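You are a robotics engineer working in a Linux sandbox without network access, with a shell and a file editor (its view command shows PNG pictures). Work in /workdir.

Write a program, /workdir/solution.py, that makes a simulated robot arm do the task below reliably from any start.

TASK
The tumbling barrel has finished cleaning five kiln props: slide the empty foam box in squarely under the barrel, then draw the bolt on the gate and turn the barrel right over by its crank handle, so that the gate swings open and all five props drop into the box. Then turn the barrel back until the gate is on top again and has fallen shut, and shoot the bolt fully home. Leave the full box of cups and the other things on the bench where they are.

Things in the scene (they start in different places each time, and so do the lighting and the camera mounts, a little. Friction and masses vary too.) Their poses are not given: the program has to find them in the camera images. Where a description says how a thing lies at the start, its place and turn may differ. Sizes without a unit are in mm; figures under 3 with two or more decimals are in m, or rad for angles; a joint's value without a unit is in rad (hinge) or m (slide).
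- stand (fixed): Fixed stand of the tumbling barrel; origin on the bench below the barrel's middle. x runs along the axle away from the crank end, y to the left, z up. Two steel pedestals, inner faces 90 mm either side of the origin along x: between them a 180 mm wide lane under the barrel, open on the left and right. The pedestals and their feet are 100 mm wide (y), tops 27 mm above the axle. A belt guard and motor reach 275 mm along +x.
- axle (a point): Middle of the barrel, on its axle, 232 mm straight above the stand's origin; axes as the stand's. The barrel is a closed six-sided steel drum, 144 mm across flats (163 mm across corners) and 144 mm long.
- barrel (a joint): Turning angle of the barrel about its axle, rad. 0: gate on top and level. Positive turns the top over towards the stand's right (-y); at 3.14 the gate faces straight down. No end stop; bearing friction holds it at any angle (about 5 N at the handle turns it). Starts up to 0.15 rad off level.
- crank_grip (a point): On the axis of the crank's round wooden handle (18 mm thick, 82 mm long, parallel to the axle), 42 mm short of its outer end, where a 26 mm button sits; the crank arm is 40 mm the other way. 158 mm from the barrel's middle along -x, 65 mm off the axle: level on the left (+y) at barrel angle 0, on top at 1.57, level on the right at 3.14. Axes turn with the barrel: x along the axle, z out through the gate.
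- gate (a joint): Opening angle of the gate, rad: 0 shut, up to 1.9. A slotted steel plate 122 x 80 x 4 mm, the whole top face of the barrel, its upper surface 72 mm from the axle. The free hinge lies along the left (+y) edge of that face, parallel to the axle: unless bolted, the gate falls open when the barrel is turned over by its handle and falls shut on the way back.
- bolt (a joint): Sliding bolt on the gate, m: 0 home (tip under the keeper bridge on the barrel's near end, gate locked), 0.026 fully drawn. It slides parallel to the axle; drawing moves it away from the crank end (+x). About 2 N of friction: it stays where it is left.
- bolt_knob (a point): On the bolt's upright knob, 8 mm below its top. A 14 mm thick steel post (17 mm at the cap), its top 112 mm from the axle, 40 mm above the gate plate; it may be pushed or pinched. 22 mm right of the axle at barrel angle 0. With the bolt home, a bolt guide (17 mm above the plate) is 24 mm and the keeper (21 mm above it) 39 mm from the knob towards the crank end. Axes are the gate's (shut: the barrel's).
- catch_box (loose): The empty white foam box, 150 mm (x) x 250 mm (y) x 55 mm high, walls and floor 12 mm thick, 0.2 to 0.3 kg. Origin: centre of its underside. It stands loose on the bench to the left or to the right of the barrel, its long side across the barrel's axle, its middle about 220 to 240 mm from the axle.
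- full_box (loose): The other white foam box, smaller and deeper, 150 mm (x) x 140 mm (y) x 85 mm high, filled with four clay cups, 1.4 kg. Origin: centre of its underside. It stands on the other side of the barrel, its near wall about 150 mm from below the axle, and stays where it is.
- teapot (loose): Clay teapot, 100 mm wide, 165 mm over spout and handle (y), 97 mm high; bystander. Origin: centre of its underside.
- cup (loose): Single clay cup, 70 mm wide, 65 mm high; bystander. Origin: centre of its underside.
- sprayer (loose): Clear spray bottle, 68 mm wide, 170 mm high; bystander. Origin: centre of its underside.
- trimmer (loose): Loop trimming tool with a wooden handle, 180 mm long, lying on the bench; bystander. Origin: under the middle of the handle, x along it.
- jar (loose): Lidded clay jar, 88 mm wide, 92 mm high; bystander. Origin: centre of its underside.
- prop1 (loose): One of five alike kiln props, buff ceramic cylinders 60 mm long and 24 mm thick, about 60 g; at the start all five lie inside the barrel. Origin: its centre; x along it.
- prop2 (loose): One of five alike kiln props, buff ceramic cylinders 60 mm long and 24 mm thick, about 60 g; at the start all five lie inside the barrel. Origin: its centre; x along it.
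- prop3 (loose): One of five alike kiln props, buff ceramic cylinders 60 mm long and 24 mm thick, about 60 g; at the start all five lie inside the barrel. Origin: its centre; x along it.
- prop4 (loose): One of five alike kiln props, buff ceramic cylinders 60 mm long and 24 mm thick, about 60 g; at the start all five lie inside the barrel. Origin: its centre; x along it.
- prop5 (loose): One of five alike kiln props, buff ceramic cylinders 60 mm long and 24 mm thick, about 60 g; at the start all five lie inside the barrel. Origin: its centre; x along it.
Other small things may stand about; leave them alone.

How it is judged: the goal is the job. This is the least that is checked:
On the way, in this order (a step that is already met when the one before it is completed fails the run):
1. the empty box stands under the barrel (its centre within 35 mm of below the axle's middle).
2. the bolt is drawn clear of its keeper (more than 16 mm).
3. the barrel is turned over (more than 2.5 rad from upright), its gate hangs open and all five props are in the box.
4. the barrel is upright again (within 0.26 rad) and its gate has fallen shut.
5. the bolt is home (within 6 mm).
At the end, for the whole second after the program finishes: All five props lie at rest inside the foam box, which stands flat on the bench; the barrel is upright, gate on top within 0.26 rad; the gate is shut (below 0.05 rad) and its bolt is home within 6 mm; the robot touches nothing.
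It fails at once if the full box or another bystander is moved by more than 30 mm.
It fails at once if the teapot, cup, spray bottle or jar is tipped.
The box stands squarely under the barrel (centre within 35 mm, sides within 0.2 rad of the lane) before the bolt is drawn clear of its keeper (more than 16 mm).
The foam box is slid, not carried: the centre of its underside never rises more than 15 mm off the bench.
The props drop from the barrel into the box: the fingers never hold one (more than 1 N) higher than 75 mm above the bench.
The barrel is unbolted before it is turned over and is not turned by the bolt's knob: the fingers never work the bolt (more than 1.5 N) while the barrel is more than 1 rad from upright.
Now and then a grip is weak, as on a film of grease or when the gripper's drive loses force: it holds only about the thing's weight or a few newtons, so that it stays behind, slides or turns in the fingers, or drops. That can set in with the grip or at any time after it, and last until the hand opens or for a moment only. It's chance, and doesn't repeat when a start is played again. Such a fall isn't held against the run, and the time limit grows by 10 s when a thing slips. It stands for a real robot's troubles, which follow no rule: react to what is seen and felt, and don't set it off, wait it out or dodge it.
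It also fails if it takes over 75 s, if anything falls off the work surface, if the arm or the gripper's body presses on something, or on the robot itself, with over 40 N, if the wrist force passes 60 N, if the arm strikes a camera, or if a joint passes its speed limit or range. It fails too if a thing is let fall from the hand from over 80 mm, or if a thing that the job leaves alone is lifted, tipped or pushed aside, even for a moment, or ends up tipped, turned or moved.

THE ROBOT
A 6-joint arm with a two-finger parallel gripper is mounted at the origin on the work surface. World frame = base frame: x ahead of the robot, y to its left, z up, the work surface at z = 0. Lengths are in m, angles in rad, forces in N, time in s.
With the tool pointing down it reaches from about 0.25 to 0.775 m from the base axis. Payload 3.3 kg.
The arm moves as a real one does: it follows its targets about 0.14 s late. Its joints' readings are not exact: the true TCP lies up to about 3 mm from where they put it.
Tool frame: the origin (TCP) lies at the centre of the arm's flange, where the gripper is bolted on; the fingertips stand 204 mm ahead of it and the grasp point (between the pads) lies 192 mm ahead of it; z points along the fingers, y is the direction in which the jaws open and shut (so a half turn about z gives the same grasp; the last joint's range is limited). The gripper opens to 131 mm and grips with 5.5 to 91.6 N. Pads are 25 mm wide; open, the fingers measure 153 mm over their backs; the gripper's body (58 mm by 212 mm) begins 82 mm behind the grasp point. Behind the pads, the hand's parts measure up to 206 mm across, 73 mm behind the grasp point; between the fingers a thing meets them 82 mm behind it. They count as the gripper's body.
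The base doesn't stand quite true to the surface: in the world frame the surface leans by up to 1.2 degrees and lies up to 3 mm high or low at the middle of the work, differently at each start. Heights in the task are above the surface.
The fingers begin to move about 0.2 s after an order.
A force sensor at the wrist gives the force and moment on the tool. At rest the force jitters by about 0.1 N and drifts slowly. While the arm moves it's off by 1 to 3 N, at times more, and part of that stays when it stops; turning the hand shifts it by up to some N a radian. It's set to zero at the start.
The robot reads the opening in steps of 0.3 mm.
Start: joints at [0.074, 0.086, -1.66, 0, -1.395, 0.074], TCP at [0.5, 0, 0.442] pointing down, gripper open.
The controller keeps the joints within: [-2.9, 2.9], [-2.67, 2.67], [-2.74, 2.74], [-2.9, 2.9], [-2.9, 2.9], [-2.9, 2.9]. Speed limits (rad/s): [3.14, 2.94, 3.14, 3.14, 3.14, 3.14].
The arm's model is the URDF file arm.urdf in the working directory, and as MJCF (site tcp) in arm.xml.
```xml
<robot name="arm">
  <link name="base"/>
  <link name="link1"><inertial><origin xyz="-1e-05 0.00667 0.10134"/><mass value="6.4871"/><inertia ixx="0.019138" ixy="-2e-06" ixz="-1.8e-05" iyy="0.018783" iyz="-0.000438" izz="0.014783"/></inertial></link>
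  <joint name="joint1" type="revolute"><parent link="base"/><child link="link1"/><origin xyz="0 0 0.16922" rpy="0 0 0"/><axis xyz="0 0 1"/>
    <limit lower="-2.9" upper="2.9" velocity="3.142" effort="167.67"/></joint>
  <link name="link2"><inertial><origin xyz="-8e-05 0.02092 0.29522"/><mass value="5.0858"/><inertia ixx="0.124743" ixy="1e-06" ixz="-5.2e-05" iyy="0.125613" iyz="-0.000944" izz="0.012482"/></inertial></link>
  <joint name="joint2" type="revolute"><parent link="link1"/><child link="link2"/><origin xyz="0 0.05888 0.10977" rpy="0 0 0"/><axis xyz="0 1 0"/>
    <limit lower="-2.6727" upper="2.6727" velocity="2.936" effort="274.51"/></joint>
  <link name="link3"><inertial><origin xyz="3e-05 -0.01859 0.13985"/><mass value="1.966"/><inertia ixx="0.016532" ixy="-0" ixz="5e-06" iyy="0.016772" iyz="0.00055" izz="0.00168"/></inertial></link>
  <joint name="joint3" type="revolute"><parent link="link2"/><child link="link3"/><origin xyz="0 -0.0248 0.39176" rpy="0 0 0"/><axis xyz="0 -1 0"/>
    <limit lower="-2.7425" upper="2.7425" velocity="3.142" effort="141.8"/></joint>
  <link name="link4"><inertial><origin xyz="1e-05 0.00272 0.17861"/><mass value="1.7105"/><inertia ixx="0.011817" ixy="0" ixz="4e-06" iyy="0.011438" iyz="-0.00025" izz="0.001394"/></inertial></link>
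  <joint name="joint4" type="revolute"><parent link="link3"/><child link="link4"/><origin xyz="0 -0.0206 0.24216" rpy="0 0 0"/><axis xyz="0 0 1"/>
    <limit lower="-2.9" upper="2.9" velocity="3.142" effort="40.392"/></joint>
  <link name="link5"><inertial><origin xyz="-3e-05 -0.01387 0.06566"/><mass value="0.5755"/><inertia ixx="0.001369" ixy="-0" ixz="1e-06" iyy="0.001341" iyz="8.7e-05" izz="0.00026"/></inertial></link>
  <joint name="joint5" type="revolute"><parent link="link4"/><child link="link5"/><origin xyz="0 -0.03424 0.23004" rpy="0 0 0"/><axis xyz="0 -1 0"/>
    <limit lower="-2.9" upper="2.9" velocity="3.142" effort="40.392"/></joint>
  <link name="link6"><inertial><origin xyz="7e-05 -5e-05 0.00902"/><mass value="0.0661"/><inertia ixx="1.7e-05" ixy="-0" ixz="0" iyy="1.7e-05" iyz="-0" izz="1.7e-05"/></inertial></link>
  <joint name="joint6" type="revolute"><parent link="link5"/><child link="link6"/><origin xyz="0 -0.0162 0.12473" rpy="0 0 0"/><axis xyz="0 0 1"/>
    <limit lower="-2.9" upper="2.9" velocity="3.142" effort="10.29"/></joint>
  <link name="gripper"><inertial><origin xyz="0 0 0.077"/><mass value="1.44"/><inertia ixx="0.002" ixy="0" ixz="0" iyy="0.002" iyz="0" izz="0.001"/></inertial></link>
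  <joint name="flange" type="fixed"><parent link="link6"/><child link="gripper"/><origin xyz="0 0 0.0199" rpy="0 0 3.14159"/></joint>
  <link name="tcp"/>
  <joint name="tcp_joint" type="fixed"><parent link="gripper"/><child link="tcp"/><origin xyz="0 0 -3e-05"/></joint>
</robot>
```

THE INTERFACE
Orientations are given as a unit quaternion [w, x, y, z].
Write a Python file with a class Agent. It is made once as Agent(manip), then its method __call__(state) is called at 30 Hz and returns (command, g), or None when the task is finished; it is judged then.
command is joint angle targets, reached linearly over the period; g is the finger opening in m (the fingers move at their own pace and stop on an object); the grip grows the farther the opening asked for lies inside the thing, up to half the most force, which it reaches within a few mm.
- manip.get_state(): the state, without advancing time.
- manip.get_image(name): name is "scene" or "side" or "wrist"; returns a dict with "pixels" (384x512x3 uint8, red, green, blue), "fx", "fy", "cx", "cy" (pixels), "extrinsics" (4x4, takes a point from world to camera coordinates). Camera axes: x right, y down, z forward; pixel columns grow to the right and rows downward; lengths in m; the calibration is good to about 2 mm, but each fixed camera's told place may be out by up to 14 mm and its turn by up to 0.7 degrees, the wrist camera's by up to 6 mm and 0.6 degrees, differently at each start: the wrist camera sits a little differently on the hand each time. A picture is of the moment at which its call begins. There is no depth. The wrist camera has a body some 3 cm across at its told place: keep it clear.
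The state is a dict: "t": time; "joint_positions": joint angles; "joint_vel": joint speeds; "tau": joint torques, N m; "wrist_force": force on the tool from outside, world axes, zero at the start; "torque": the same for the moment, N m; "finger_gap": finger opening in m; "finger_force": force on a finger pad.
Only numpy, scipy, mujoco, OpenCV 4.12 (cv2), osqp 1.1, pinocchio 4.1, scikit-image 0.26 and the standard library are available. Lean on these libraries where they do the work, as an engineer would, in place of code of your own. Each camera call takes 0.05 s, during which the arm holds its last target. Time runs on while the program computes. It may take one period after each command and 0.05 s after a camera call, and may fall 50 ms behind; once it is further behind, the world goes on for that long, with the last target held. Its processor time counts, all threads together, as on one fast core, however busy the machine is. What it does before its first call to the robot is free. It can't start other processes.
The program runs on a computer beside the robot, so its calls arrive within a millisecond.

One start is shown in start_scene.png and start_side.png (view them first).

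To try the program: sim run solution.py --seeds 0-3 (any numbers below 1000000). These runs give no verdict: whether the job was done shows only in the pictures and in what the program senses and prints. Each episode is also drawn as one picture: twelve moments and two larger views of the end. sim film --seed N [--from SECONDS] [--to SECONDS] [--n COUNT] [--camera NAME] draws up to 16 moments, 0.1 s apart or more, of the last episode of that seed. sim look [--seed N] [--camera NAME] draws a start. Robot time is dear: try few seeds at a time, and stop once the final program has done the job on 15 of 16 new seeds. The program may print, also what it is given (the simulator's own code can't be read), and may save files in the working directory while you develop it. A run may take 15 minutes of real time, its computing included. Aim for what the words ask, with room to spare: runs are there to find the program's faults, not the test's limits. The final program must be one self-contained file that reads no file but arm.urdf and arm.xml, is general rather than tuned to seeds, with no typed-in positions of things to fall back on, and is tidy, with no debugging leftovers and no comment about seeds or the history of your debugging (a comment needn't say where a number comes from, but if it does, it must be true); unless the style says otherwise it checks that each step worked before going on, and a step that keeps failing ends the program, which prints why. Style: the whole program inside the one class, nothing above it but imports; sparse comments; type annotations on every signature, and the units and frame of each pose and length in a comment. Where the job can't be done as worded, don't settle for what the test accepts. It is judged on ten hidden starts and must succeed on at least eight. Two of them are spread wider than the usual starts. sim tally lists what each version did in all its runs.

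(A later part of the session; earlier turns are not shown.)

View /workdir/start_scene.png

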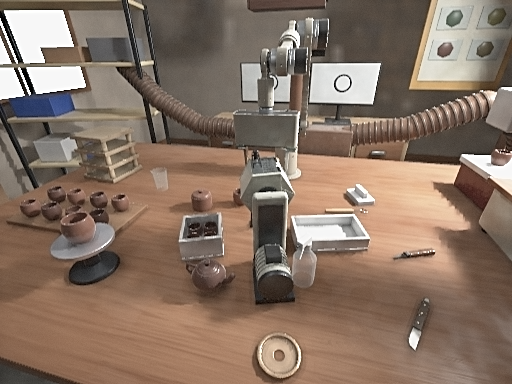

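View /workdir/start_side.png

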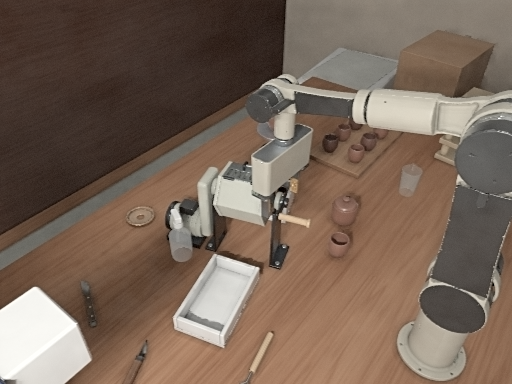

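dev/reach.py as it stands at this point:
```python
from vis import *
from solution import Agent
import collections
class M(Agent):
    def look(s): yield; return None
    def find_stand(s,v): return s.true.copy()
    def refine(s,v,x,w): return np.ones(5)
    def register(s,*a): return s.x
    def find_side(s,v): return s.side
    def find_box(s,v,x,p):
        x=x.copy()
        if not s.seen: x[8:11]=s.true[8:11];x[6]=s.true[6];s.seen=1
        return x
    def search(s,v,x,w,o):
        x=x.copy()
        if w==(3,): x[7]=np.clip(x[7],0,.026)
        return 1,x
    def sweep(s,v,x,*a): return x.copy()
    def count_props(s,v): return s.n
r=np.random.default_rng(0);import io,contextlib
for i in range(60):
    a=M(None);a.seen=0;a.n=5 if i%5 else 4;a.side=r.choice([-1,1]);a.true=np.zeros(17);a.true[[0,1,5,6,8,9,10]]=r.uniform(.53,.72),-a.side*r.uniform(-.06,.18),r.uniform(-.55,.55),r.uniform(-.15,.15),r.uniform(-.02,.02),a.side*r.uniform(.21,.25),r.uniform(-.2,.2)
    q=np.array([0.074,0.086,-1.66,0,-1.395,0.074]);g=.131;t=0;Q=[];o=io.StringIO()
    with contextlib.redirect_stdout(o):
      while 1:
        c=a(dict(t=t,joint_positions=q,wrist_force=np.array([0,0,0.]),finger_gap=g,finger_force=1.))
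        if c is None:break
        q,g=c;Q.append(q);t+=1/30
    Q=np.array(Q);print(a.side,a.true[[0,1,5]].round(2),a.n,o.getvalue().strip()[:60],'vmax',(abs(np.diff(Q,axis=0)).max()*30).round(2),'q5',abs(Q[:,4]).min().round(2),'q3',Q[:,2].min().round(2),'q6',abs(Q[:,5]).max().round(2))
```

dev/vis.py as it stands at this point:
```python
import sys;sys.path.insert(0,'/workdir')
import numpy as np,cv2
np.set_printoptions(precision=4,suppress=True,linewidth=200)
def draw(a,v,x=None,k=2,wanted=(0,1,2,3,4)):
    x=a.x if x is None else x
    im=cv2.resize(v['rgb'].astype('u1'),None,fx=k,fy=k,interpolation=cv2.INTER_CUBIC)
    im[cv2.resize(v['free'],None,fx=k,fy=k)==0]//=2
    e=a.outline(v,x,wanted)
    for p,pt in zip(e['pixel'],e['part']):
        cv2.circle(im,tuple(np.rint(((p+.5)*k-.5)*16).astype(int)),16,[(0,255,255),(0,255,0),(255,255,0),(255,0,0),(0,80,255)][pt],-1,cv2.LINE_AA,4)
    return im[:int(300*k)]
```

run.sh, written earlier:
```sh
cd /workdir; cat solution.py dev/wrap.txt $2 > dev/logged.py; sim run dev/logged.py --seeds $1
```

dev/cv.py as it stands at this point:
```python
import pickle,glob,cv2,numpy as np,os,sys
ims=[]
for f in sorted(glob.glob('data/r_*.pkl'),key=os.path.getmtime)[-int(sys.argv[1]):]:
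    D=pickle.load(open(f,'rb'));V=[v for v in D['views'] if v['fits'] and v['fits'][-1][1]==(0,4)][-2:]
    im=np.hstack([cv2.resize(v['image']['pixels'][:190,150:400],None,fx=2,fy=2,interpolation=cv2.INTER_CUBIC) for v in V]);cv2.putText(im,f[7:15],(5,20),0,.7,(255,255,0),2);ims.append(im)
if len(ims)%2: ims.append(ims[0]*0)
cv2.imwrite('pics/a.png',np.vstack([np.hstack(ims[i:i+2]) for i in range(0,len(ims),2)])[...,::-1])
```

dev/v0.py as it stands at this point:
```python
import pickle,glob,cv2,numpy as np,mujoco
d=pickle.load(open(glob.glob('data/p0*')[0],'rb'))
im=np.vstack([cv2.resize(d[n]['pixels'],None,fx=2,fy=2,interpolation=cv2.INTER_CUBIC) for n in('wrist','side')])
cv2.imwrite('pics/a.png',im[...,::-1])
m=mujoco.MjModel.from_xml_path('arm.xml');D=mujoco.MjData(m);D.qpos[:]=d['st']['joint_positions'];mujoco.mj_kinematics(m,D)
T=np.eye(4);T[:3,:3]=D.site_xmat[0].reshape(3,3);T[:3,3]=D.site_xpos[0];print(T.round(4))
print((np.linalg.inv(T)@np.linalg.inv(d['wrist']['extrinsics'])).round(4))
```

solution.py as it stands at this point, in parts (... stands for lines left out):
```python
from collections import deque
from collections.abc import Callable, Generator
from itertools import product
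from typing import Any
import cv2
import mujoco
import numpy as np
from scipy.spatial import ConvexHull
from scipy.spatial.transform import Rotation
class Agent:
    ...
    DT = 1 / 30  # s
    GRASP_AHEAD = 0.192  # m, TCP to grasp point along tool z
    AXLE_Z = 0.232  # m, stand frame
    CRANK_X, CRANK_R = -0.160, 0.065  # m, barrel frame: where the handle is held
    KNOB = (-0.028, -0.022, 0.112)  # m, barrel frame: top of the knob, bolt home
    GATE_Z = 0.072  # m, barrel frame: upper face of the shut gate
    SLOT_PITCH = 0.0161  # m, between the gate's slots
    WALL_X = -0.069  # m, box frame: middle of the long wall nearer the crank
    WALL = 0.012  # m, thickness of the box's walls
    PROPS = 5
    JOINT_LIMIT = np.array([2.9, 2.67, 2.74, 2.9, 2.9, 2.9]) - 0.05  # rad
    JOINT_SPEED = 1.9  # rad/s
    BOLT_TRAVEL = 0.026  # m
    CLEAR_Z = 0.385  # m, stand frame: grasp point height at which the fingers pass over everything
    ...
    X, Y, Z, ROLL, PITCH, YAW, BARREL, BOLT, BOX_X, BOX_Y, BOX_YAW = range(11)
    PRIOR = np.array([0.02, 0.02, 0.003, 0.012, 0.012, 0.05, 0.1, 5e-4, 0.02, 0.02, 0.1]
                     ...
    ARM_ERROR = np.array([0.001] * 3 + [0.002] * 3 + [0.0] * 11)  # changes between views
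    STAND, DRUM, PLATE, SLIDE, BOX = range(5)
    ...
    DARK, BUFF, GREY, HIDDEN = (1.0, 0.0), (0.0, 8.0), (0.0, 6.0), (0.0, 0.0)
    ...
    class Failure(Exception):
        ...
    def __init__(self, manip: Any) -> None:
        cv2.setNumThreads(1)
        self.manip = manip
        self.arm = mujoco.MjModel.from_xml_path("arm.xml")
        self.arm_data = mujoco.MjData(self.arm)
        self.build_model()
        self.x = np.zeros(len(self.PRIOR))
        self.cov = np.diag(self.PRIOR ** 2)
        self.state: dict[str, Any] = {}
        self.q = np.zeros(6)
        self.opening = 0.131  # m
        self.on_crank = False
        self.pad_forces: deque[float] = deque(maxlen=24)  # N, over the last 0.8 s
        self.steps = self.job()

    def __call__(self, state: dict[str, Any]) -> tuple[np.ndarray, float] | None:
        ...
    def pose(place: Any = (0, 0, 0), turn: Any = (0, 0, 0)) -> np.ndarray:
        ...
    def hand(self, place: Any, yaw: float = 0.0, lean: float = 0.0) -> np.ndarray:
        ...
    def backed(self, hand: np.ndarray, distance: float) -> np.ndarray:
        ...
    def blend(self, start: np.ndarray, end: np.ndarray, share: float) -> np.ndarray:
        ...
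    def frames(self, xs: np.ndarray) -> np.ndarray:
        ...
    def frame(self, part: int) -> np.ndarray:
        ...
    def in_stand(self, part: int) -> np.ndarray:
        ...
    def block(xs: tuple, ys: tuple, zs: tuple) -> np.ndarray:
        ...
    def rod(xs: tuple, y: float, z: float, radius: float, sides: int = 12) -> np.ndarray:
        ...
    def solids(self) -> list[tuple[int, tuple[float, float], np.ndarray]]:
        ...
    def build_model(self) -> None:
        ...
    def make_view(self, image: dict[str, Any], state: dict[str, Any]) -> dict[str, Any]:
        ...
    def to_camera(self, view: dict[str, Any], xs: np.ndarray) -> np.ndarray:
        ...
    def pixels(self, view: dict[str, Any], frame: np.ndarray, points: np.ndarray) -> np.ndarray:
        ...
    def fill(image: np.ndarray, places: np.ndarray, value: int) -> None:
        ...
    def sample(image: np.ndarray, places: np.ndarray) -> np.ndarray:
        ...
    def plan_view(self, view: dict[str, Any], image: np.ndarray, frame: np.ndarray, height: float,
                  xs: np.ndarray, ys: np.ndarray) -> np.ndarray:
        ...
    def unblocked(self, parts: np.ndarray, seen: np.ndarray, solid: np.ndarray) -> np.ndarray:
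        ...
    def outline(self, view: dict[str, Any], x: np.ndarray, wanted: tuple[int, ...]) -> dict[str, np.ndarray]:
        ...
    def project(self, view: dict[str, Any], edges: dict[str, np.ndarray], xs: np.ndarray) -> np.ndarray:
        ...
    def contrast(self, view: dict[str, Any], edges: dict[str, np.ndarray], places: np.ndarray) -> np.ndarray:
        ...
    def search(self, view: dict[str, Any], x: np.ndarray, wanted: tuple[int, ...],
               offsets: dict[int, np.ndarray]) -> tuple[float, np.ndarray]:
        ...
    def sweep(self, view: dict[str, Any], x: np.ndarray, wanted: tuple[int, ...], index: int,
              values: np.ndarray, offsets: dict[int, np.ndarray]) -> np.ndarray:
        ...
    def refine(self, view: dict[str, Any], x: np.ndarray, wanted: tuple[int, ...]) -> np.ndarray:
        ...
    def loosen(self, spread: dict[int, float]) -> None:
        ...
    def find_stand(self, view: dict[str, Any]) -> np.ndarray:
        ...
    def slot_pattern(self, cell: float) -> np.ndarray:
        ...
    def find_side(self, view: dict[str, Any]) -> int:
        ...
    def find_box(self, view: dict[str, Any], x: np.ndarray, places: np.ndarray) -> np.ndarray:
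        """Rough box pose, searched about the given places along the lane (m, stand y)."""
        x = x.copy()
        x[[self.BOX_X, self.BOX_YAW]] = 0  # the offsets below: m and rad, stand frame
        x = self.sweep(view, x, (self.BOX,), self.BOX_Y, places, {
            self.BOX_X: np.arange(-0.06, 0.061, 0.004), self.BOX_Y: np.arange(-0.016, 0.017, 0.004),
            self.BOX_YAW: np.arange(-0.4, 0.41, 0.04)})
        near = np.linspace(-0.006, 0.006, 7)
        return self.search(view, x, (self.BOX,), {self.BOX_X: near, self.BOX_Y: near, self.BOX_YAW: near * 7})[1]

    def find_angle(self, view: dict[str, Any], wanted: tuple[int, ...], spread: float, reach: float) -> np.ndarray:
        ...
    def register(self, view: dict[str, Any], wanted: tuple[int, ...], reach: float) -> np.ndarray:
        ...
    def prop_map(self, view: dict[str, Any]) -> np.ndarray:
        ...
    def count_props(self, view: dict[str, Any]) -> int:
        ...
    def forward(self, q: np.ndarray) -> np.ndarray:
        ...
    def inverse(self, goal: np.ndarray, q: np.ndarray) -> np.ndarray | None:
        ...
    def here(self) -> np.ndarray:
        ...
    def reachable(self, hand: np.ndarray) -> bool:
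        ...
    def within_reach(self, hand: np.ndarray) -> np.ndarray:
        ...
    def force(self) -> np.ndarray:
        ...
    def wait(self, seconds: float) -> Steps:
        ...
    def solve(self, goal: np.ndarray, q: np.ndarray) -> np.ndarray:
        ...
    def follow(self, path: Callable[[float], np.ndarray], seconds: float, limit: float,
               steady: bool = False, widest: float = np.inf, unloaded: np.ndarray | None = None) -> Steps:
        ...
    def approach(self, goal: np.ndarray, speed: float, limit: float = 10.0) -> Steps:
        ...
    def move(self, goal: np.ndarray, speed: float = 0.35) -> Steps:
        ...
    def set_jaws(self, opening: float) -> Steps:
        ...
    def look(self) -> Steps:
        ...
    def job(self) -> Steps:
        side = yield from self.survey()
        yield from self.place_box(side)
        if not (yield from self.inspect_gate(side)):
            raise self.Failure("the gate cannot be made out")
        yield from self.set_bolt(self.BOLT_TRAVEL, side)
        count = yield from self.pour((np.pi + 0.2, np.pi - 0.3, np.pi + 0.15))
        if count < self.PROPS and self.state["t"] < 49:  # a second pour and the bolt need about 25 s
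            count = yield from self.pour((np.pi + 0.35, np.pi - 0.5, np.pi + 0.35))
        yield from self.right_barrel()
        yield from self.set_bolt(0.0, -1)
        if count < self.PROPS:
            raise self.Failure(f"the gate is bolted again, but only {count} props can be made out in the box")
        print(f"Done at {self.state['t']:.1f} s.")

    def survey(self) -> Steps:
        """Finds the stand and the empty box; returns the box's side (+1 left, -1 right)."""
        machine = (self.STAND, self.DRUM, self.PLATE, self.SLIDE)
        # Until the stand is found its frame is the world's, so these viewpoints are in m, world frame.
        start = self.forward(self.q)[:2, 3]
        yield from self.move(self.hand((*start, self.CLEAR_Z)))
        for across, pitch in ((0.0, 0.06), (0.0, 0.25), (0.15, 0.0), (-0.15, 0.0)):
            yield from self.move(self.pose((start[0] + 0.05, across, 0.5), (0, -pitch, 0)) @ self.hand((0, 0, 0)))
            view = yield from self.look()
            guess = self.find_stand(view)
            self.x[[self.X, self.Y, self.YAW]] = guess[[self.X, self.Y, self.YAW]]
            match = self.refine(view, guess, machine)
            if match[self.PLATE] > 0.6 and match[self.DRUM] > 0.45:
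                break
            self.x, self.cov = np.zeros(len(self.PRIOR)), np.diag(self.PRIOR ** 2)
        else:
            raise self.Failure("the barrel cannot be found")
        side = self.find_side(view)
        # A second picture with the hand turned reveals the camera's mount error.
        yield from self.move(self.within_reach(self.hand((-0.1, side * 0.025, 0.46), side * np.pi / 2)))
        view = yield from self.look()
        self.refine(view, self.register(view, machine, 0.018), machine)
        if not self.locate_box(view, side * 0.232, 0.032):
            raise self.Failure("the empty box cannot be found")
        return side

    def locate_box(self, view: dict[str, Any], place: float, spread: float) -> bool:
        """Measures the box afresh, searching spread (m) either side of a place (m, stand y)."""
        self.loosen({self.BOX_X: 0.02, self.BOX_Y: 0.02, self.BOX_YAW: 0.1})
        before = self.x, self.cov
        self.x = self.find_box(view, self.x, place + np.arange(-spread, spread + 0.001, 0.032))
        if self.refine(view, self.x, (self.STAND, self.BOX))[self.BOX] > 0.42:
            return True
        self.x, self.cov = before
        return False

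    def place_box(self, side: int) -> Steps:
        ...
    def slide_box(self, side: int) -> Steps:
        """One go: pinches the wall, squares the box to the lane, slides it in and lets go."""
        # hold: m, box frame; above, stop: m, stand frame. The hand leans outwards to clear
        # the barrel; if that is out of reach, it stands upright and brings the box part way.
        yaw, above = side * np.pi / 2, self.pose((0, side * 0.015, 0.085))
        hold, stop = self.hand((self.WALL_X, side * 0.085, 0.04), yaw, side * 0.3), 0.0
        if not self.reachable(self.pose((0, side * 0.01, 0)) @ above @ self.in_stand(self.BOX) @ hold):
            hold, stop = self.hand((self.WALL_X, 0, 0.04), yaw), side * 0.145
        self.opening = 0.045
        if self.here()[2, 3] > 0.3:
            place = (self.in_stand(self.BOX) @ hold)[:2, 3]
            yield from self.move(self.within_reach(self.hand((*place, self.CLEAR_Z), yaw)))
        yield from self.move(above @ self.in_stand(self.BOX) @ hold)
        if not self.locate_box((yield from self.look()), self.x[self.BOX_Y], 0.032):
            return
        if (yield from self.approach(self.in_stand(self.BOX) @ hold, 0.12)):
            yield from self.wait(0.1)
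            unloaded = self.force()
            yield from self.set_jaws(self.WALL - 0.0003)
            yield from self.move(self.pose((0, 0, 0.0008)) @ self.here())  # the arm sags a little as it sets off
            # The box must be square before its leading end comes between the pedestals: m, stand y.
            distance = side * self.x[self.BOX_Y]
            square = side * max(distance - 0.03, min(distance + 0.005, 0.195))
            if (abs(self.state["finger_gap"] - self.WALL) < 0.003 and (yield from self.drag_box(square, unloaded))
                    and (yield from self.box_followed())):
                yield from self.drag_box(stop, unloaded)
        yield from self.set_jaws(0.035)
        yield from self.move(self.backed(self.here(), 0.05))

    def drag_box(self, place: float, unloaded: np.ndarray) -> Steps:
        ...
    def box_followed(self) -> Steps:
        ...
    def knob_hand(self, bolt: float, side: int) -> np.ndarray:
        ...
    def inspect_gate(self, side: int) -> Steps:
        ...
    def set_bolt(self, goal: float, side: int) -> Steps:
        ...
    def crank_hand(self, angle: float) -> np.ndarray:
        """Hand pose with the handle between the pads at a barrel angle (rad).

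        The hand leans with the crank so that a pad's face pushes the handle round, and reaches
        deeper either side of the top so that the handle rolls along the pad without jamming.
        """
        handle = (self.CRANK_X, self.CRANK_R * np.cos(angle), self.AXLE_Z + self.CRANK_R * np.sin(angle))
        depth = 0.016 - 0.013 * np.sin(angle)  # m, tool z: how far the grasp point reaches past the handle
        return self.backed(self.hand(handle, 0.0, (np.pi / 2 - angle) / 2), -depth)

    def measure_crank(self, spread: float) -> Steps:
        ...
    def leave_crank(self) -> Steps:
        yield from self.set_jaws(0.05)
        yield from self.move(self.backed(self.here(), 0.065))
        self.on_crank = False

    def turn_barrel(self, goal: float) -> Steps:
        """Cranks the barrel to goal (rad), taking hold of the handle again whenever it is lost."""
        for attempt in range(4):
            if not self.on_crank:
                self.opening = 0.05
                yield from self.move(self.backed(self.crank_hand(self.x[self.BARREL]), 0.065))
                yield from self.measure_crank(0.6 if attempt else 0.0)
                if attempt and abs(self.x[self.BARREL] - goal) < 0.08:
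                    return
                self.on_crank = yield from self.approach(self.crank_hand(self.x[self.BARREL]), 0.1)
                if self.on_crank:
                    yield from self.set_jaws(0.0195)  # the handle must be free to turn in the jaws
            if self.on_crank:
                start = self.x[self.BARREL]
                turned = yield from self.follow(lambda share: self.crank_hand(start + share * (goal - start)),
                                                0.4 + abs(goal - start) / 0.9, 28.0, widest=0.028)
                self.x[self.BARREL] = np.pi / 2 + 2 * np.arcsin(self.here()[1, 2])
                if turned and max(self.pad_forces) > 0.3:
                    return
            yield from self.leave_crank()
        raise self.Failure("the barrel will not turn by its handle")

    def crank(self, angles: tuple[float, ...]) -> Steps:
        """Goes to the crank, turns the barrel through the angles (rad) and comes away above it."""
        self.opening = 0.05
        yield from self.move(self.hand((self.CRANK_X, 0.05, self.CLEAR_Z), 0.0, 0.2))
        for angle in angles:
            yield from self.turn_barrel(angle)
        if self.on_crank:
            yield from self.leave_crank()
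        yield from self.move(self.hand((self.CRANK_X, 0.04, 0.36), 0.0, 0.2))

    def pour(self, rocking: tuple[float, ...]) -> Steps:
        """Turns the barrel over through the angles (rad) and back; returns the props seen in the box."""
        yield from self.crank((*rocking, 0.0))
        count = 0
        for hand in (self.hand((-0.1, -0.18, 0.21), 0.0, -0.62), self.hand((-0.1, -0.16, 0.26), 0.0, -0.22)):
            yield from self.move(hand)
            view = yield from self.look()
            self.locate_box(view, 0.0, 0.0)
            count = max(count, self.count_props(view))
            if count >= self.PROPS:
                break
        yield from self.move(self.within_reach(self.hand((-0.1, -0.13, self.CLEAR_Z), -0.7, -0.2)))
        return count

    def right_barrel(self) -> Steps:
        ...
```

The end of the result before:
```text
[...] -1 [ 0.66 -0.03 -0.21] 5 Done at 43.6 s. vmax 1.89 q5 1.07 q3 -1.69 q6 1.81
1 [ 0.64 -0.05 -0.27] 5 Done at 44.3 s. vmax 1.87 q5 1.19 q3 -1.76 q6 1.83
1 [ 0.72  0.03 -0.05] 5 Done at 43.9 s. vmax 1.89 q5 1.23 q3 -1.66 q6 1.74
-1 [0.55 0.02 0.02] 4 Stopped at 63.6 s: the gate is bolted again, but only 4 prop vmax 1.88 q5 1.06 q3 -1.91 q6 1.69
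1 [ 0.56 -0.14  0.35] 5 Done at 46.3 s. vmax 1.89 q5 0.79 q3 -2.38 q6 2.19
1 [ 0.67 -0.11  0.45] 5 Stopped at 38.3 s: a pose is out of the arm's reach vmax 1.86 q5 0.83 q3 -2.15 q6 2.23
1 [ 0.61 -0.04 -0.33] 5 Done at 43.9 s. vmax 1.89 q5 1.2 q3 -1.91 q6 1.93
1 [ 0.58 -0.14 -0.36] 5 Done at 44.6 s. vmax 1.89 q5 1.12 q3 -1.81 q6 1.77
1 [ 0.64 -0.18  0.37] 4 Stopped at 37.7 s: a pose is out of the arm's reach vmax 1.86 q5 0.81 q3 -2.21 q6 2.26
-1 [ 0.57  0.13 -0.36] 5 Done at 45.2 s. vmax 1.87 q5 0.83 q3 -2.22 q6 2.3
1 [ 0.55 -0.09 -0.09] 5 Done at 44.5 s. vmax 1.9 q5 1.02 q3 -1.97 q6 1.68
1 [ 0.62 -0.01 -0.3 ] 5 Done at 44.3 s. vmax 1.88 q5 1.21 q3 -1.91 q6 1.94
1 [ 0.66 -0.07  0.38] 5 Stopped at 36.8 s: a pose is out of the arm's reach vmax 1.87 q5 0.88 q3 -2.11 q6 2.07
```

```bash
cd /workdir; python - <<'E'
s=open('/workdir/solution.py').read()
def R(a,b):
    global s
    assert a in s,a
    s=s.replace(a,b)
R('''        if not self.locate_box((yield from self.look()), self.x[self.BOX_Y], 0.032):
            return
''','''        view = yield from self.look()
        self.loosen({self.BOX_X: 0.004, self.BOX_Y: 0.003})
        near = np.linspace(-0.006, 0.006, 13)  # m, stand frame
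        x = self.search(view, self.x, (self.BOX,), {self.BOX_X: 2 * near, self.BOX_Y: near})[1]
        if self.refine(view, x, (self.STAND, self.BOX))[self.BOX] < 0.42:
            return
''')
R('''        for hand in (self.hand((-0.1, -0.18, 0.21), 0.0, -0.62), self.hand((-0.1, -0.16, 0.26), 0.0, -0.22)):
''','''        # The props fall towards the right; the second, steeper view sees behind the end wall.
        views = self.hand((-0.1, -0.18, 0.21), 0.0, -0.62), self.within_reach(self.hand((-0.1, -0.16, 0.26), 0.0, -0.22))
        for hand in filter(self.reachable, views):
''')
R('''        return self.backed(self.hand(handle, 0.0, (np.pi / 2 - angle) / 2), -depth)
''','''        return self.backed(self.hand(handle, 0.0, (np.pi / 2 - angle) / 2) @ self.pose(turn=(0, self.pitch, 0)), -depth)
''')
R("np.pi / 2 + 2 * np.arcsin(self.here()[1, 2])","np.pi / 2 - 2 * np.arcsin(self.here()[2, 1])")
R('''        self.opening = 0.05
        yield from self.move(self.hand((self.CRANK_X, 0.05,''','''        for pitch in (0.0, 0.2, 0.4):
            self.pitch = pitch
            if all(self.reachable(self.backed(self.crank_hand(end), 0.07)) for end in (-0.2, np.pi + 0.35)):
                break
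        self.opening = 0.05
        yield from self.move(self.hand((self.CRANK_X, 0.05,''')
R("        self.on_crank = False\n        self.pad","        self.on_crank = False\n        self.pitch = 0.0  # rad about the jaws' axis: brings the wrist nearer when the crank is far off\n        self.pad")
R('self.state["t"] < 49:  # a second pour and the bolt need about 25 s','self.state["t"] < 47:  # s; a second pour and the bolt need about 25 s')
open('/workdir/solution.py','w').write(s)
E
python dev/reach.py | grep -v "Done\|bolted again"
cat > dev/t6.py <<'E'
from vis import *
import pickle,glob
from solution import Agent
ims=[]
for f in sorted(glob.glob('data/r_*.pkl')):
    D=pickle.load(open(f,'rb'));a=Agent(None);V=D['views'];a.x=V[2]['x0'].copy();a.cov=V[2]['cov0'].copy();v=a.make_view(V[2]['image'],V[2]['state']);x0=a.x.copy()
    a.loosen({8:.004,9:.003});near=np.linspace(-.006,.006,13);x=a.search(v,a.x,(4,),{8:2*near,9:near})[1];print(f[7:15],a.refine(v,x,(0,4))[4].round(2),((a.x-x0)*1e3).round(1))
    for i in (2,4):
        a.x=V[i]['x0'].copy();a.cov=V[i]['cov0'].copy();v=a.make_view(V[i]['image'],V[i]['state']);s=np.sign(x0[9]);a.locate_box(v,s*.128,.128);print('    ',((a.x-V[i]['fits'][-1][0])[8:11]*1e3).round(1))
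        if f[7]=='f': ims.append(draw(a,v))
cv2.imwrite('pics/a.png',np.hstack(ims)[...,::-1])
E
python dev/t6.py
```

View /workdir/pics/a.png

```text
1 [ 0.72 -0.17  0.  ] 5 Stopped at 18.4 s: a pose is out of the arm's reach vmax 1.83 q5 1.07 q3 -1.66 q6 1.85
1 [ 0.72 -0.02 -0.36] 5 Stopped at 40.2 s: the box will not go squarely under the ba vmax 1.87 q5 1.19 q3 -1.66 q6 1.1
42748a51 0.84 [ 0.1 -0.7 -1.3 -5.9 -0.6  6.2  3.2  0.  -3.5 -0.7 -1.3  0.2 -0.1 -0.1  0.6 -1.2  5.8]
     [-5.8 -1.2 -2. ]
     [0. 0. 0.]
45620c62 0.97 [-0.9  1.3  1.3  0.6 -0.1 12.2 -0.2 -0.  -5.1 -0.2 -1.2  0.7 -0.2  0.2 -0.4 -2.  11.5]
     [-7.6  0.2 -1. ]
     [ 0.  -0.   0.1]
8cc333fc 0.75 [-0.1 -0.2 -0.9 -4.7  1.   8.2  2.8 -0.  -4.5  0.1 -1.3  0.1 -0.2 -0.1  0.4 -1.3  7.6]
     [-7.4 -0.1 -0.8]
     [0. 0. 0.]
cb8bfa14 0.74 [-0.   0.7 -1.9  3.   0.1  4.7 -1.  -0.   1.6 -1.4  0.5  0.1  0.1 -0.5  0.3 -0.6  4.4]
     [ 2.4 -1.2  0.5]
     [0. 0. 0.]
cff5f405 0.71 [-0.5  1.2 -2.3  6.4  2.7  1.8 -3.7  0.   1.1 -1.1 -0.2  0.3  0.5 -0.5  1.3 -0.7  1.7]
     [ 1.3 -0.7 -0.9]
     [0. 0. 0.]
fe0c5f92 0.71 [ 0.7  1.  -4.3  6.2 -1.4  6.7 -3.  -0.   2.9 -3.2 -0.   0.6  0.8 -1.1  1.3 -1.1  6.5]
     [ 2.6 17.7 -5.6]
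     [0. 0. 0.]
```

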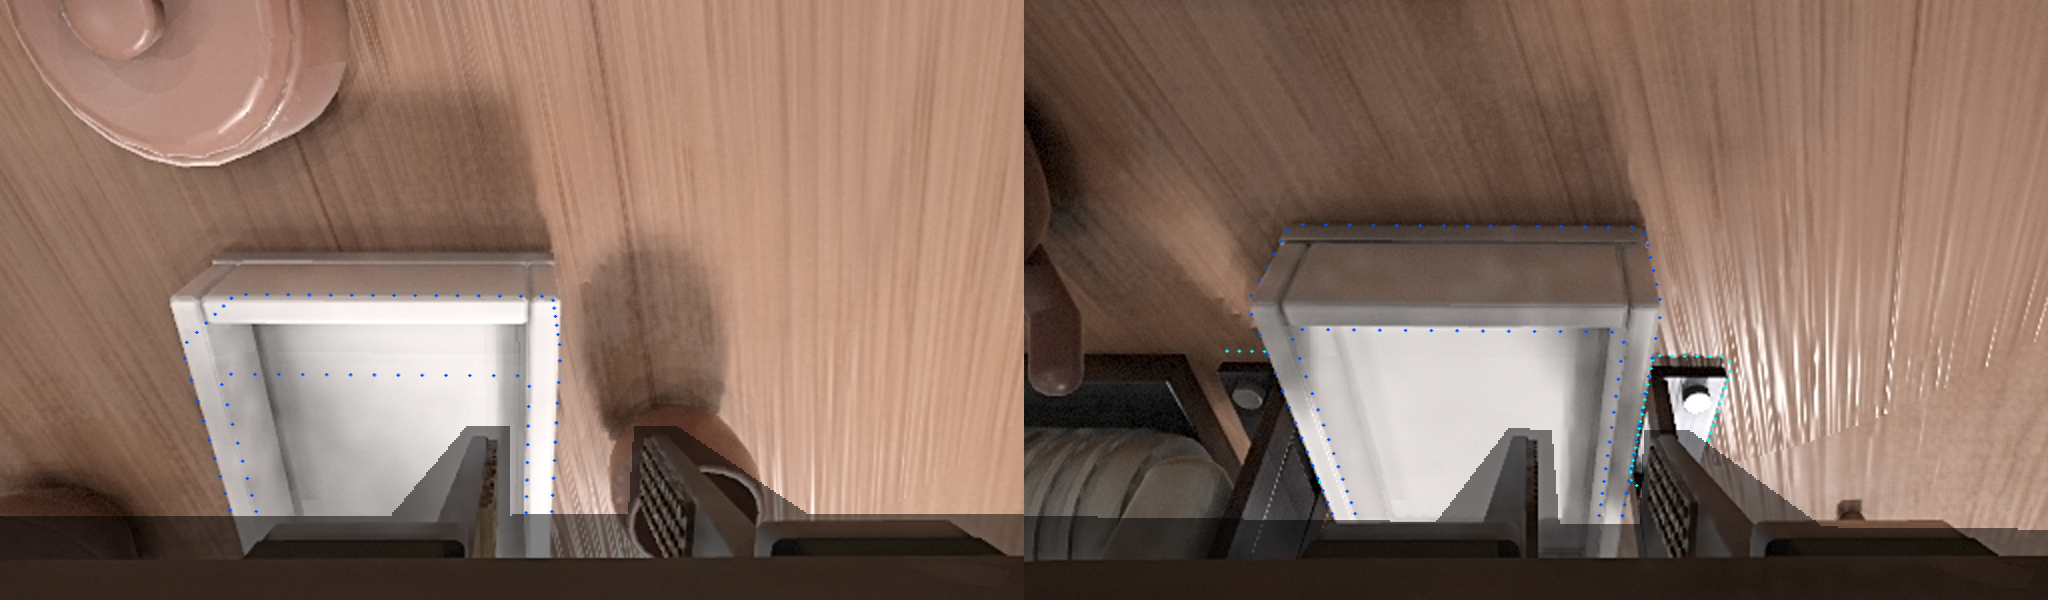

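```bash
cd /workdir; python - <<'E'
s=open('/workdir/solution.py').read()
def R(a,b):
    global s
    assert a in s,a
    s=s.replace(a,b)
R('''        near = np.linspace(-0.006, 0.006, 7)
        return self.search(view, x, (self.BOX,), {self.BOX_X: near, self.BOX_Y: near, self.BOX_YAW: near * 7})[1]
''','''        near = np.linspace(-0.006, 0.006, 9)
        return self.search(view, x, (self.BOX,), {
            self.BOX_X: near, self.BOX_Y: np.arange(-0.024, 0.0245, 0.001), self.BOX_YAW: near * 7})[1]
''')
R('''        self.x = self.find_box(view, self.x, place + np.arange(-spread, spread + 0.001, 0.032))
        if self.refine(view, self.x, (self.STAND, self.BOX))[self.BOX] > 0.42:
''','''        places = place + np.arange(-spread, spread + 0.001, 0.032)
        guess = self.find_box(view, self.register(view, (self.STAND,), 0.006), places)
        self.x = self.x.copy()
        self.x[self.BOX_X:self.BOX_YAW + 1] = guess[self.BOX_X:self.BOX_YAW + 1]
        if self.refine(view, guess, (self.STAND, self.BOX))[self.BOX] > 0.42:
''')
R('''        hold, stop = self.hand((self.WALL_X, side * 0.085, 0.04), yaw, side * 0.3), 0.0
        if not self.reachable(self.pose((0, side * 0.01, 0)) @ above @ self.in_stand(self.BOX) @ hold):
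            hold, stop = self.hand((self.WALL_X, 0, 0.04), yaw), side * 0.145
''','''        for along, lean, stop in ((0.085, 0.3, 0.0), (0.085, 0.0, 0.06), (0.04, 0.0, 0.105)):
            hold = self.hand((self.WALL_X, side * along, 0.04), yaw, side * lean)
            if self.reachable(self.pose((0, side * 0.01, 0)) @ above @ self.in_stand(self.BOX) @ hold):
                break
''')
R("self.drag_box(stop, unloaded)","self.drag_box(side * stop, unloaded)")
R("# hold: m, box frame; above, stop: m, stand frame.","# along, hold: m, box frame; above, stop: m, stand frame.\n        #")
R('''        # The hand leans outwards to clear
        # the barrel; if that is out of reach, it stands upright and brings the box part way.
''','''        # The hand leans outwards to clear the barrel; out of reach so, it stands upright and goes part way.
''')
open('/workdir/solution.py','w').write(s)
E
python dev/t6.py; python dev/reach.py | grep -v "Done\|bolted again"
cat > dev/fault1.txt <<'E'
Logged=Agent
class Agent(Logged):
    # box left behind in the long drag; jaws give way once on the crank
    nd=0; t0=None; t1=None
    def drag_box(s,p,u):
        s.nd+=1
        if s.nd==2: s.t0=s.state['t']
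        r=yield from super().drag_box(p,u); s.t0=None; return r
    def __call__(s,st):
        r=super().__call__(st)
        if r is None: return r
        q,g=r
        if s.t0 and st['t']>s.t0+0.8: g=0.0128
        if s.on_crank and s.t1 is None and s.here()[2,1]<0.1: s.t1=st['t']
        if s.t1 and st['t']<s.t1+0.5: g=0.07
        return q,g
E
cat > dev/fault2.txt <<'E'
Logged=Agent
class Agent(Logged):
    # leaning box grasp out of reach at first; crank pitched; first count short
    nc=0
    def reachable(s,h):
        if abs(h[2,3]-0.125)<.002 and abs(h[1,3])>.26 and abs(h[1,2])>.2: return False
        if abs(h[0,3]+.16)<.04 and h[2,3]<.3 and abs(h[1,2])>.6 and s.pitch<.3: return False
        return super().reachable(h)
    def count_props(s,v):
        s.nc+=1; r=super().count_props(v)
        return r if s.nc>2 else 3
    def job(s):
        g=super().job()
        while 1:
            s.state=dict(s.state,t=s.state['t']-6)
            try: next(g)
            except StopIteration: return
            s.state=dict(s.state,t=s.state['t']+6)
            yield
E
mv data/r_* old/; bash dev/run.sh 10 dev/fault1.txt; bash dev/run.sh 11 dev/fault2.txt; for f in $(ls -tr data/r_*.txt); do echo; cut -c1-150 $f | sed -n '5,62p'; done
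```

```text
42748a51 0.84 [ 0.1 -0.7 -1.3 -5.9 -0.6  6.2  3.2  0.  -3.5 -0.7 -1.3  0.2 -0.1 -0.1  0.6 -1.2  5.8]
     [-5.8 -1.2 -1.8]
     [0.  0.  0.1]
45620c62 0.97 [-0.9  1.3  1.3  0.6 -0.1 12.2 -0.2 -0.  -5.1 -0.2 -1.2  0.7 -0.2  0.2 -0.4 -2.  11.5]
     [-7.6  0.2 -1.1]
     [ 0.  -0.   0.3]
8cc333fc 0.75 [-0.1 -0.2 -0.9 -4.7  1.   8.2  2.8 -0.  -4.5  0.1 -1.3  0.1 -0.2 -0.1  0.4 -1.3  7.6]
     [-7.4 -0.1 -0.8]
     [-0.  -0.  -0.1]
cb8bfa14 0.74 [-0.   0.7 -1.9  3.   0.1  4.7 -1.  -0.   1.6 -1.4  0.5  0.1  0.1 -0.5  0.3 -0.6  4.4]
     [ 2.4 -1.2  0.7]
     [-0.   0.   0.2]
cff5f405 0.71 [-0.5  1.2 -2.3  6.4  2.7  1.8 -3.7  0.   1.1 -1.1 -0.2  0.3  0.5 -0.5  1.3 -0.7  1.7]
     [ 1.2 21.4 -5. ]
     [-0.   0.   0.2]
fe0c5f92 0.71 [ 0.7  1.  -4.3  6.2 -1.4  6.7 -3.  -0.   2.9 -3.2 -0.   0.6  0.8 -1.1  1.3 -1.1  6.5]
     [ 2.6 17.7 -5.7]
     [-0.8 -6.4  0.3]
seed 10: ran (58.73 s, 1.84 s of it while the program computed)
  peaks (forces smoothed over 0.04 s; joint_speed as a share of its limit): {'wrist_N': 9.91, 'joint_speed': 0.58}
  printed:
     33.5 move 2.2s ok=False to [-0.1583 -0.001   0.2985] dF 8.9 gap 0.0342 ff 0.3
    count 6
    Done at 57.4 s.
    tag 12ecf531 [ 0.6507 -0.1185 -0.0003  0.0084  0.0025 -0.0776  0.0564  0.0003 -0.0011 -0.0003  0.006 ]
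seed 10 drawn, picture: /workdir/pics/film_17_10.png
1 run
seed 11: ran (75.83 s, 2.13 s of it while the program computed)
  peaks (forces smoothed over 0.04 s; joint_speed as a share of its limit): {'wrist_N': 11.35, 'joint_speed': 0.58}
  printed:
    count 4
    count 4
    count 6
    tag 87ebafc3 [ 0.6469 -0.0077 -0.0032 -0.0098 -0.0099  0.1994 -0.0043 -0.0005  0.0025  0.0057  0.0026]
seed 11 drawn, picture: /workdir/pics/film_18_11.png
1 run

  3.6 view1 match [0.75 0.75 0.92 0.64 0.  ] x [ 0.6486 -0.1222 -0.0012 -0.0035  0.0081 -0.0842 -0.0283 -0.0001  0.      0.      0.    ] cam [-3.4582 
  3.6 view1 match [0.76 0.   0.   0.   0.92] x [ 0.6485 -0.1224 -0.0014 -0.005   0.0074 -0.0844 -0.0274 -0.0001 -0.0059 -0.2284 -0.0604] cam [-3.3701 
  3.6 move 1.6s ok=True to [-0.0799 -0.3091  0.385 ] dF 4.7 gap 0.0451 ff 0.0
  5.2 move 1.1s ok=True to [-0.0799 -0.3241  0.125 ] dF 3.6 gap 0.0451 ff 0.0
  6.4 view2 match [0.   0.   0.   0.   0.72] x [ 0.6489 -0.1206 -0.0042  0.0006  0.0073 -0.0788 -0.0294 -0.0001 -0.0055 -0.2287 -0.0609] cam [-2.815  
  6.4 move 1.2s ok=True to [-0.0795 -0.3093  0.04  ] dF 2.2 gap 0.0451 ff 0.0
  8.3 move 0.4s ok=True to [-0.0795 -0.3093  0.0408] dF 0.7 gap 0.0119 ff 12.7
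  8.7 move 1.2s ok=True to [-0.069  -0.2837  0.0418] dF 11.0 gap 0.0119 ff 13.1
followed True
  9.9 move 2.8s ok=True to [-0.069  -0.085   0.0392] dF 3.7 gap 0.0128 ff 0.2
 13.2 move 0.5s ok=True to [-0.069  -0.0998  0.087 ] dF 2.5 gap 0.0350 ff 0.0
 13.7 move 0.5s ok=True to [-0.05 -0.11  0.13] dF 4.3 gap 0.0350 ff 0.0
 14.3 view4 match [0.65 0.   0.   0.   0.74] x [ 0.652  -0.1187 -0.0007  0.0035  0.0057 -0.0766 -0.0303 -0.0001 -0.0036 -0.1563  0.0003] cam [-3.1563 
 14.3 move 1.4s ok=True to [-0.0726 -0.2563  0.125 ] dF 3.6 gap 0.0451 ff 0.0
 15.8 view5 match [0.   0.   0.   0.   0.88] x [ 0.6521 -0.119  -0.0008  0.0058  0.0055 -0.0768 -0.0306 -0.0001 -0.0031 -0.1571  0.0006] cam [-3.2063 
 15.8 move 1.2s ok=True to [-0.072  -0.2421  0.04  ] dF 2.4 gap 0.0451 ff 0.0
 17.6 move 0.4s ok=True to [-0.072  -0.2421  0.0408] dF 0.5 gap 0.0119 ff 13.2
 18.0 move 0.8s ok=True to [-0.069  -0.2471  0.0402] dF 3.3 gap 0.0119 ff 13.6
followed True
 18.9 move 2.4s ok=True to [-0.069  -0.085   0.0397] dF 13.1 gap 0.0119 ff 13.4
 21.7 move 0.5s ok=True to [-0.069  -0.0998  0.0875] dF 3.2 gap 0.0350 ff 0.0
 22.2 move 0.5s ok=True to [-0.05 -0.11  0.13] dF 4.1 gap 0.0350 ff 0.0
 22.8 view7 match [0.58 0.   0.   0.   0.69] x [ 0.6562 -0.1194 -0.0004  0.0061  0.0061 -0.0798 -0.0307 -0.0001 -0.0045  0.0005  0.0075] cam [-3.3391 
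 22.8 move 1.6s ok=True to [-0.1   -0.16   0.385] dF 3.5 gap 0.0350 ff 0.0
 24.4 move 0.9s ok=True to [-0.0281  0.0064  0.3826] dF 3.9 gap 0.0359 ff 0.0
 25.4 view8 angle -0.031 -> 0.009 shift [-6.  3.]
 25.4 view8 match [0.   0.61 0.89 0.75 0.  ] x [ 0.6528 -0.1181  0.0004  0.0051 -0.0064 -0.073  -0.025   0.0008 -0.0037  0.0004  0.0065] cam [-2.9619 
 25.4 move 1.0s ok=True to [-0.0272 -0.0192  0.3425] dF 2.4 gap 0.0359 ff 0.0
 26.4 move 1.2s ok=True to [-0.001  -0.0192  0.3425] dF 3.4 gap 0.0232 ff 0.9
 27.7 move 0.8s ok=False to [ 0.0037 -0.0192  0.3423] dF 4.4 gap 0.0232 ff 3.6
 28.5 move 0.4s ok=True to [ 0.0007 -0.0192  0.3423] dF 7.3 gap 0.0353 ff 0.0
 28.8 move 0.5s ok=True to [-0.0013  0.0058  0.3825] dF 3.6 gap 0.0359 ff 0.0
 29.4 view9 angle -0.025 -> -0.005 shift [0.  1.5]
 29.4 view9 match [0.   0.73 0.86 0.64 0.  ] x [ 0.6519 -0.1182  0.0007  0.0052 -0.0038 -0.0706 -0.0225  0.0265 -0.0037  0.0004  0.0053] cam [-3.1868 
 29.4 move 1.6s ok=True to [-0.16   0.05   0.385] dF 3.6 gap 0.0499 ff 0.0
 31.1 move 0.7s ok=True to [-0.16    0.0998  0.2646] dF 4.9 gap 0.0499 ff 0.0
 31.9 view10 match [0.79 0.   0.   0.   0.  ] x [ 0.649  -0.1184  0.002   0.0086  0.0029 -0.079  -0.0249  0.0264 -0.0033  0.0004  0.0069] cam [-3.5741
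 31.9 move 1.0s ok=True to [-0.16    0.0533  0.219 ] dF 2.1 gap 0.0499 ff 0.0
 33.5 move 2.2s ok=False to [-0.1583 -0.001   0.2985] dF 8.9 gap 0.0342 ff 0.3
 36.0 move 0.6s ok=True to [-0.1592 -0.0013  0.3635] dF 3.2 gap 0.0499 ff 0.0
 36.6 move 0.4s ok=True to [-0.16   -0.0009  0.359 ] dF 2.4 gap 0.0499 ff 0.0
 37.1 view11 match [0.66 0.   0.   0.   0.  ] x [ 0.6493 -0.1197  0.001   0.0105  0.0064 -0.0754  1.5794  0.0263 -0.0034  0.0005  0.0066] cam [-3.0777
 37.1 view11 angle 1.579 -> 1.439 shift [-1.5  1.5]
 37.1 move 1.1s ok=True to [-0.16    0.0083  0.2933] dF 2.6 gap 0.0499 ff 0.0
 38.7 move 2.6s ok=True to [-0.16   -0.0493  0.2073] dF 6.8 gap 0.0196 ff 1.0
 41.4 move 1.1s ok=True to [-0.16   -0.0549  0.2414] dF 16.8 gap 0.0196 ff 3.9
 42.4 move 1.0s ok=True to [-0.16   -0.0507  0.2106] dF 20.0 gap 0.0196 ff 0.2
 43.4 move 4.2s ok=True to [-0.16    0.0537  0.2207] dF 11.8 gap 0.0196 ff 1.6
 48.2 move 0.6s ok=True to [-0.16    0.0996  0.2666] dF 2.8 gap 0.0499 ff 0.0
 48.7 move 0.7s ok=True to [-0.16  0.04  0.36] dF 6.2 gap 0.0499 ff 0.0
 49.4 move 1.2s ok=True to [-0.1  -0.18  0.21] dF 6.5 gap 0.0499 ff 0.0
 50.7 view12 match [0.45 0.   0.   0.   0.85] x [ 0.6542 -0.1199  0.0006  0.0108  0.0042 -0.0764  0.      0.0263 -0.0014 -0.0001  0.0058] cam [-3.0751
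count 6
 50.7 move 1.4s ok=True to [-0.1   -0.13   0.385] dF 4.1 gap 0.0499 ff 0.0
 52.0 move 1.3s ok=True to [-0.0017  0.003   0.382 ] dF 3.2 gap 0.0359 ff 0.0
 53.4 view13 angle 0.000 -> 0.080 shift [-4.5  3. ]
 53.4 view13 match [0.   0.71 0.91 0.93 0.  ] x [ 0.6514 -0.1182  0.0001  0.0079  0.0005 -0.0757  0.0627  0.0265 -0.0011 -0.0004  0.0053] cam [-2.2887
 53.4 move 1.0s ok=True to [-0.002  -0.0288  0.3404] dF 2.8 gap 0.0359 ff 0.0

 -2.2 view1 match [0.83 0.66 0.91 1.   0.  ] x [ 0.6459 -0.0087 -0.0025 -0.0056 -0.0056  0.1842 -0.0618 -0.0002  0.      0.      0.    ] cam [2.7408 5
 -2.2 view1 match [0.84 0.   0.   0.   0.97] x [ 0.6456 -0.0087 -0.0025 -0.0063 -0.0043  0.1838 -0.0617 -0.0003 -0.0061  0.2369 -0.0686] cam [2.8542 5
 -2.2 move 1.5s ok=True to [-0.0691  0.3264  0.385 ] dF 3.9 gap 0.0451 ff 0.0
 -0.6 move 1.1s ok=True to [-0.0691  0.3414  0.125 ] dF 4.2 gap 0.0451 ff 0.0
  0.6 view2 match [0.   0.   0.   0.   0.91] x [ 0.6452 -0.0082 -0.0022 -0.009  -0.0043  0.1929 -0.0597 -0.0003 -0.0108  0.2381 -0.0716] cam [3.2014 4
  0.6 move 1.2s ok=True to [-0.0735  0.3278  0.04  ] dF 2.5 gap 0.0451 ff 0.0
  2.4 move 0.4s ok=True to [-0.0735  0.3278  0.0408] dF 0.7 gap 0.0119 ff 12.2
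  2.7 move 1.3s ok=True to [-0.069   0.2931  0.0409] dF 9.8 gap 0.0119 ff 11.4
followed True
  4.1 move 2.2s ok=True to [-0.069   0.145   0.0398] dF 5.6 gap 0.0119 ff 12.2
  6.9 move 0.5s ok=True to [-0.069   0.145   0.0898] dF 2.8 gap 0.0350 ff 0.0
  7.4 move 0.8s ok=True to [-0.05  0.17  0.13] dF 3.8 gap 0.0350 ff 0.0
  8.2 view4 match [0.9  0.   0.   0.   0.76] x [ 0.6461 -0.0077 -0.0029 -0.0096 -0.0071  0.1968 -0.0594 -0.0003 -0.      0.06    0.0148] cam [ 3.7057 
  8.2 move 0.9s ok=True to [-0.0703  0.159   0.125 ] dF 4.4 gap 0.0448 ff 0.0
  9.2 view5 match [0.2  0.   0.   0.   0.84] x [ 0.6463 -0.0079 -0.003  -0.0122 -0.0086  0.1969 -0.0585 -0.0003  0.0006  0.0606  0.0137] cam [ 3.7591 
  9.2 move 1.1s ok=True to [-0.0695  0.1447  0.04  ] dF 2.6 gap 0.0451 ff 0.0
 11.0 move 0.4s ok=True to [-0.0695  0.1447  0.0408] dF 0.8 gap 0.0119 ff 13.7
 11.4 move 0.8s ok=True to [-0.069   0.1506  0.0403] dF 1.8 gap 0.0119 ff 12.8
followed True
 12.3 move 1.4s ok=True to [-0.069   0.085   0.0406] dF 15.4 gap 0.0119 ff 11.3
 14.2 move 0.5s ok=True to [-0.069   0.0998  0.0884] dF 2.6 gap 0.0350 ff 0.0
 14.7 move 0.5s ok=True to [-0.05  0.11  0.13] dF 4.7 gap 0.0350 ff 0.0
 15.3 view7 match [0.75 0.   0.   0.   0.87] x [ 0.6461 -0.0081 -0.0027 -0.0135 -0.0102  0.199  -0.0581 -0.0003  0.0005  0.0007  0.0133] cam [ 3.8246 
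 15.3 move 1.7s ok=True to [-0.1    0.16   0.385] dF 4.7 gap 0.0350 ff 0.0
 17.0 move 1.0s ok=True to [-0.0283 -0.0406  0.3831] dF 4.7 gap 0.0359 ff 0.0
 18.1 view8 angle -0.058 -> -0.058 shift [ 0.  -1.5]
 18.1 view8 match [0.   0.69 0.92 0.5  0.  ] x [ 0.6475 -0.0092 -0.0028 -0.0118 -0.014   0.1997 -0.0541  0.      0.0007  0.0009  0.0126] cam [ 3.2435 
 18.1 move 1.0s ok=True to [-0.028 -0.016  0.343] dF 2.1 gap 0.0359 ff 0.0
 19.1 move 1.3s ok=True to [-0.001 -0.016  0.343] dF 3.7 gap 0.0232 ff 0.9
 20.4 move 0.7s ok=False to [ 0.0032 -0.016   0.3428] dF 4.5 gap 0.0232 ff 3.5
 21.1 move 0.4s ok=True to [ 0.0002 -0.016   0.3428] dF 6.6 gap 0.0353 ff 0.0
 21.4 move 0.5s ok=True to [-0.0018 -0.041   0.383 ] dF 3.0 gap 0.0359 ff 0.0
 22.1 view9 angle -0.054 -> -0.054 shift [ 0. -0.]
 22.1 view9 match [0.   0.73 0.93 0.57 0.  ] x [ 0.6477 -0.0091 -0.003  -0.0117 -0.0153  0.2002 -0.0525  0.0259  0.0008  0.0009  0.0125] cam [ 3.1602 
 22.1 move 2.0s ok=True to [-0.16   0.05   0.385] dF 4.1 gap 0.0499 ff 0.0
 24.0 move 1.1s ok=True to [-0.1788  0.0972  0.2592] dF 4.7 gap 0.0499 ff 0.0
 25.2 view10 match [0.66 0.   0.   0.   0.  ] x [ 0.6467 -0.0076 -0.0021 -0.0096 -0.0139  0.1982 -0.0545  0.0259  0.0006  0.0008  0.0126] cam [ 3.3778
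 25.2 move 1.0s ok=True to [-0.1535  0.0537  0.2179] dF 1.5 gap 0.0499 ff 0.0
 26.9 move 4.3s ok=True to [-0.1528 -0.0505  0.2083] dF 8.7 gap 0.0196 ff 1.0
 31.1 move 1.1s ok=True to [-0.1553 -0.0555  0.2422] dF 14.1 gap 0.0196 ff 2.8
 32.2 move 1.0s ok=True to [-0.153  -0.0517  0.2115] dF 20.1 gap 0.0196 ff 0.6
 33.2 move 4.2s ok=True to [-0.1538  0.0546  0.2216] dF 12.7 gap 0.0196 ff 1.6
 38.0 move 0.6s ok=True to [-0.1791  0.0969  0.2639] dF 2.8 gap 0.0499 ff 0.0
 38.5 move 1.0s ok=True to [-0.16  0.04  0.36] dF 3.8 gap 0.0499 ff 0.0
 39.5 move 1.3s ok=True to [-0.1  -0.18  0.21] dF 4.2 gap 0.0499 ff 0.0
 40.9 view11 match [0.65 0.   0.   0.   0.63] x [ 0.6469 -0.0076 -0.0027 -0.0099 -0.0129  0.1995  0.0002  0.0259  0.0022  0.0055  0.0035] cam [ 3.4686
count 4
 40.9 move 0.9s ok=True to [-0.1  -0.16  0.26] dF 5.5 gap 0.0499 ff 0.0
 41.9 view12 match [0.69 0.   0.   0.   0.81] x [ 0.6468 -0.008  -0.0038 -0.011  -0.012   0.1995  0.0005  0.0259  0.0024 -0.0016  0.0106] cam [ 3.2942
count 4
 41.9 move 1.1s ok=True to [-0.1   -0.13   0.385] dF 5.1 gap 0.0499 ff 0.0
 43.0 move 0.9s ok=True to [-0.16   0.05   0.385] dF 5.6 gap 0.0499 ff 0.0
 43.9 move 1.1s ok=True to [-0.1791  0.0969  0.264 ] dF 5.5 gap 0.0499 ff 0.0
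 45.1 view13 match [0.69 0.   0.   0.   0.  ] x [ 0.6462 -0.0076 -0.0031 -0.0103 -0.0111  0.2001  0.0003  0.0259  0.0023 -0.0016  0.0103] cam [ 3.4681
 45.1 move 1.0s ok=True to [-0.1538  0.0546  0.2216] dF 2.2 gap 0.0499 ff 0.0
 46.7 move 4.4s ok=True to [-0.152  -0.0456  0.1989] dF 10.5 gap 0.0196 ff 1.2
 51.1 move 1.5s ok=True to [-0.1562 -0.0525  0.2554] dF 14.3 gap 0.0196 ff 2.7
 52.6 move 1.5s ok=True to [-0.152  -0.0456  0.1989] dF 14.3 gap 0.0196 ff 0.7
```

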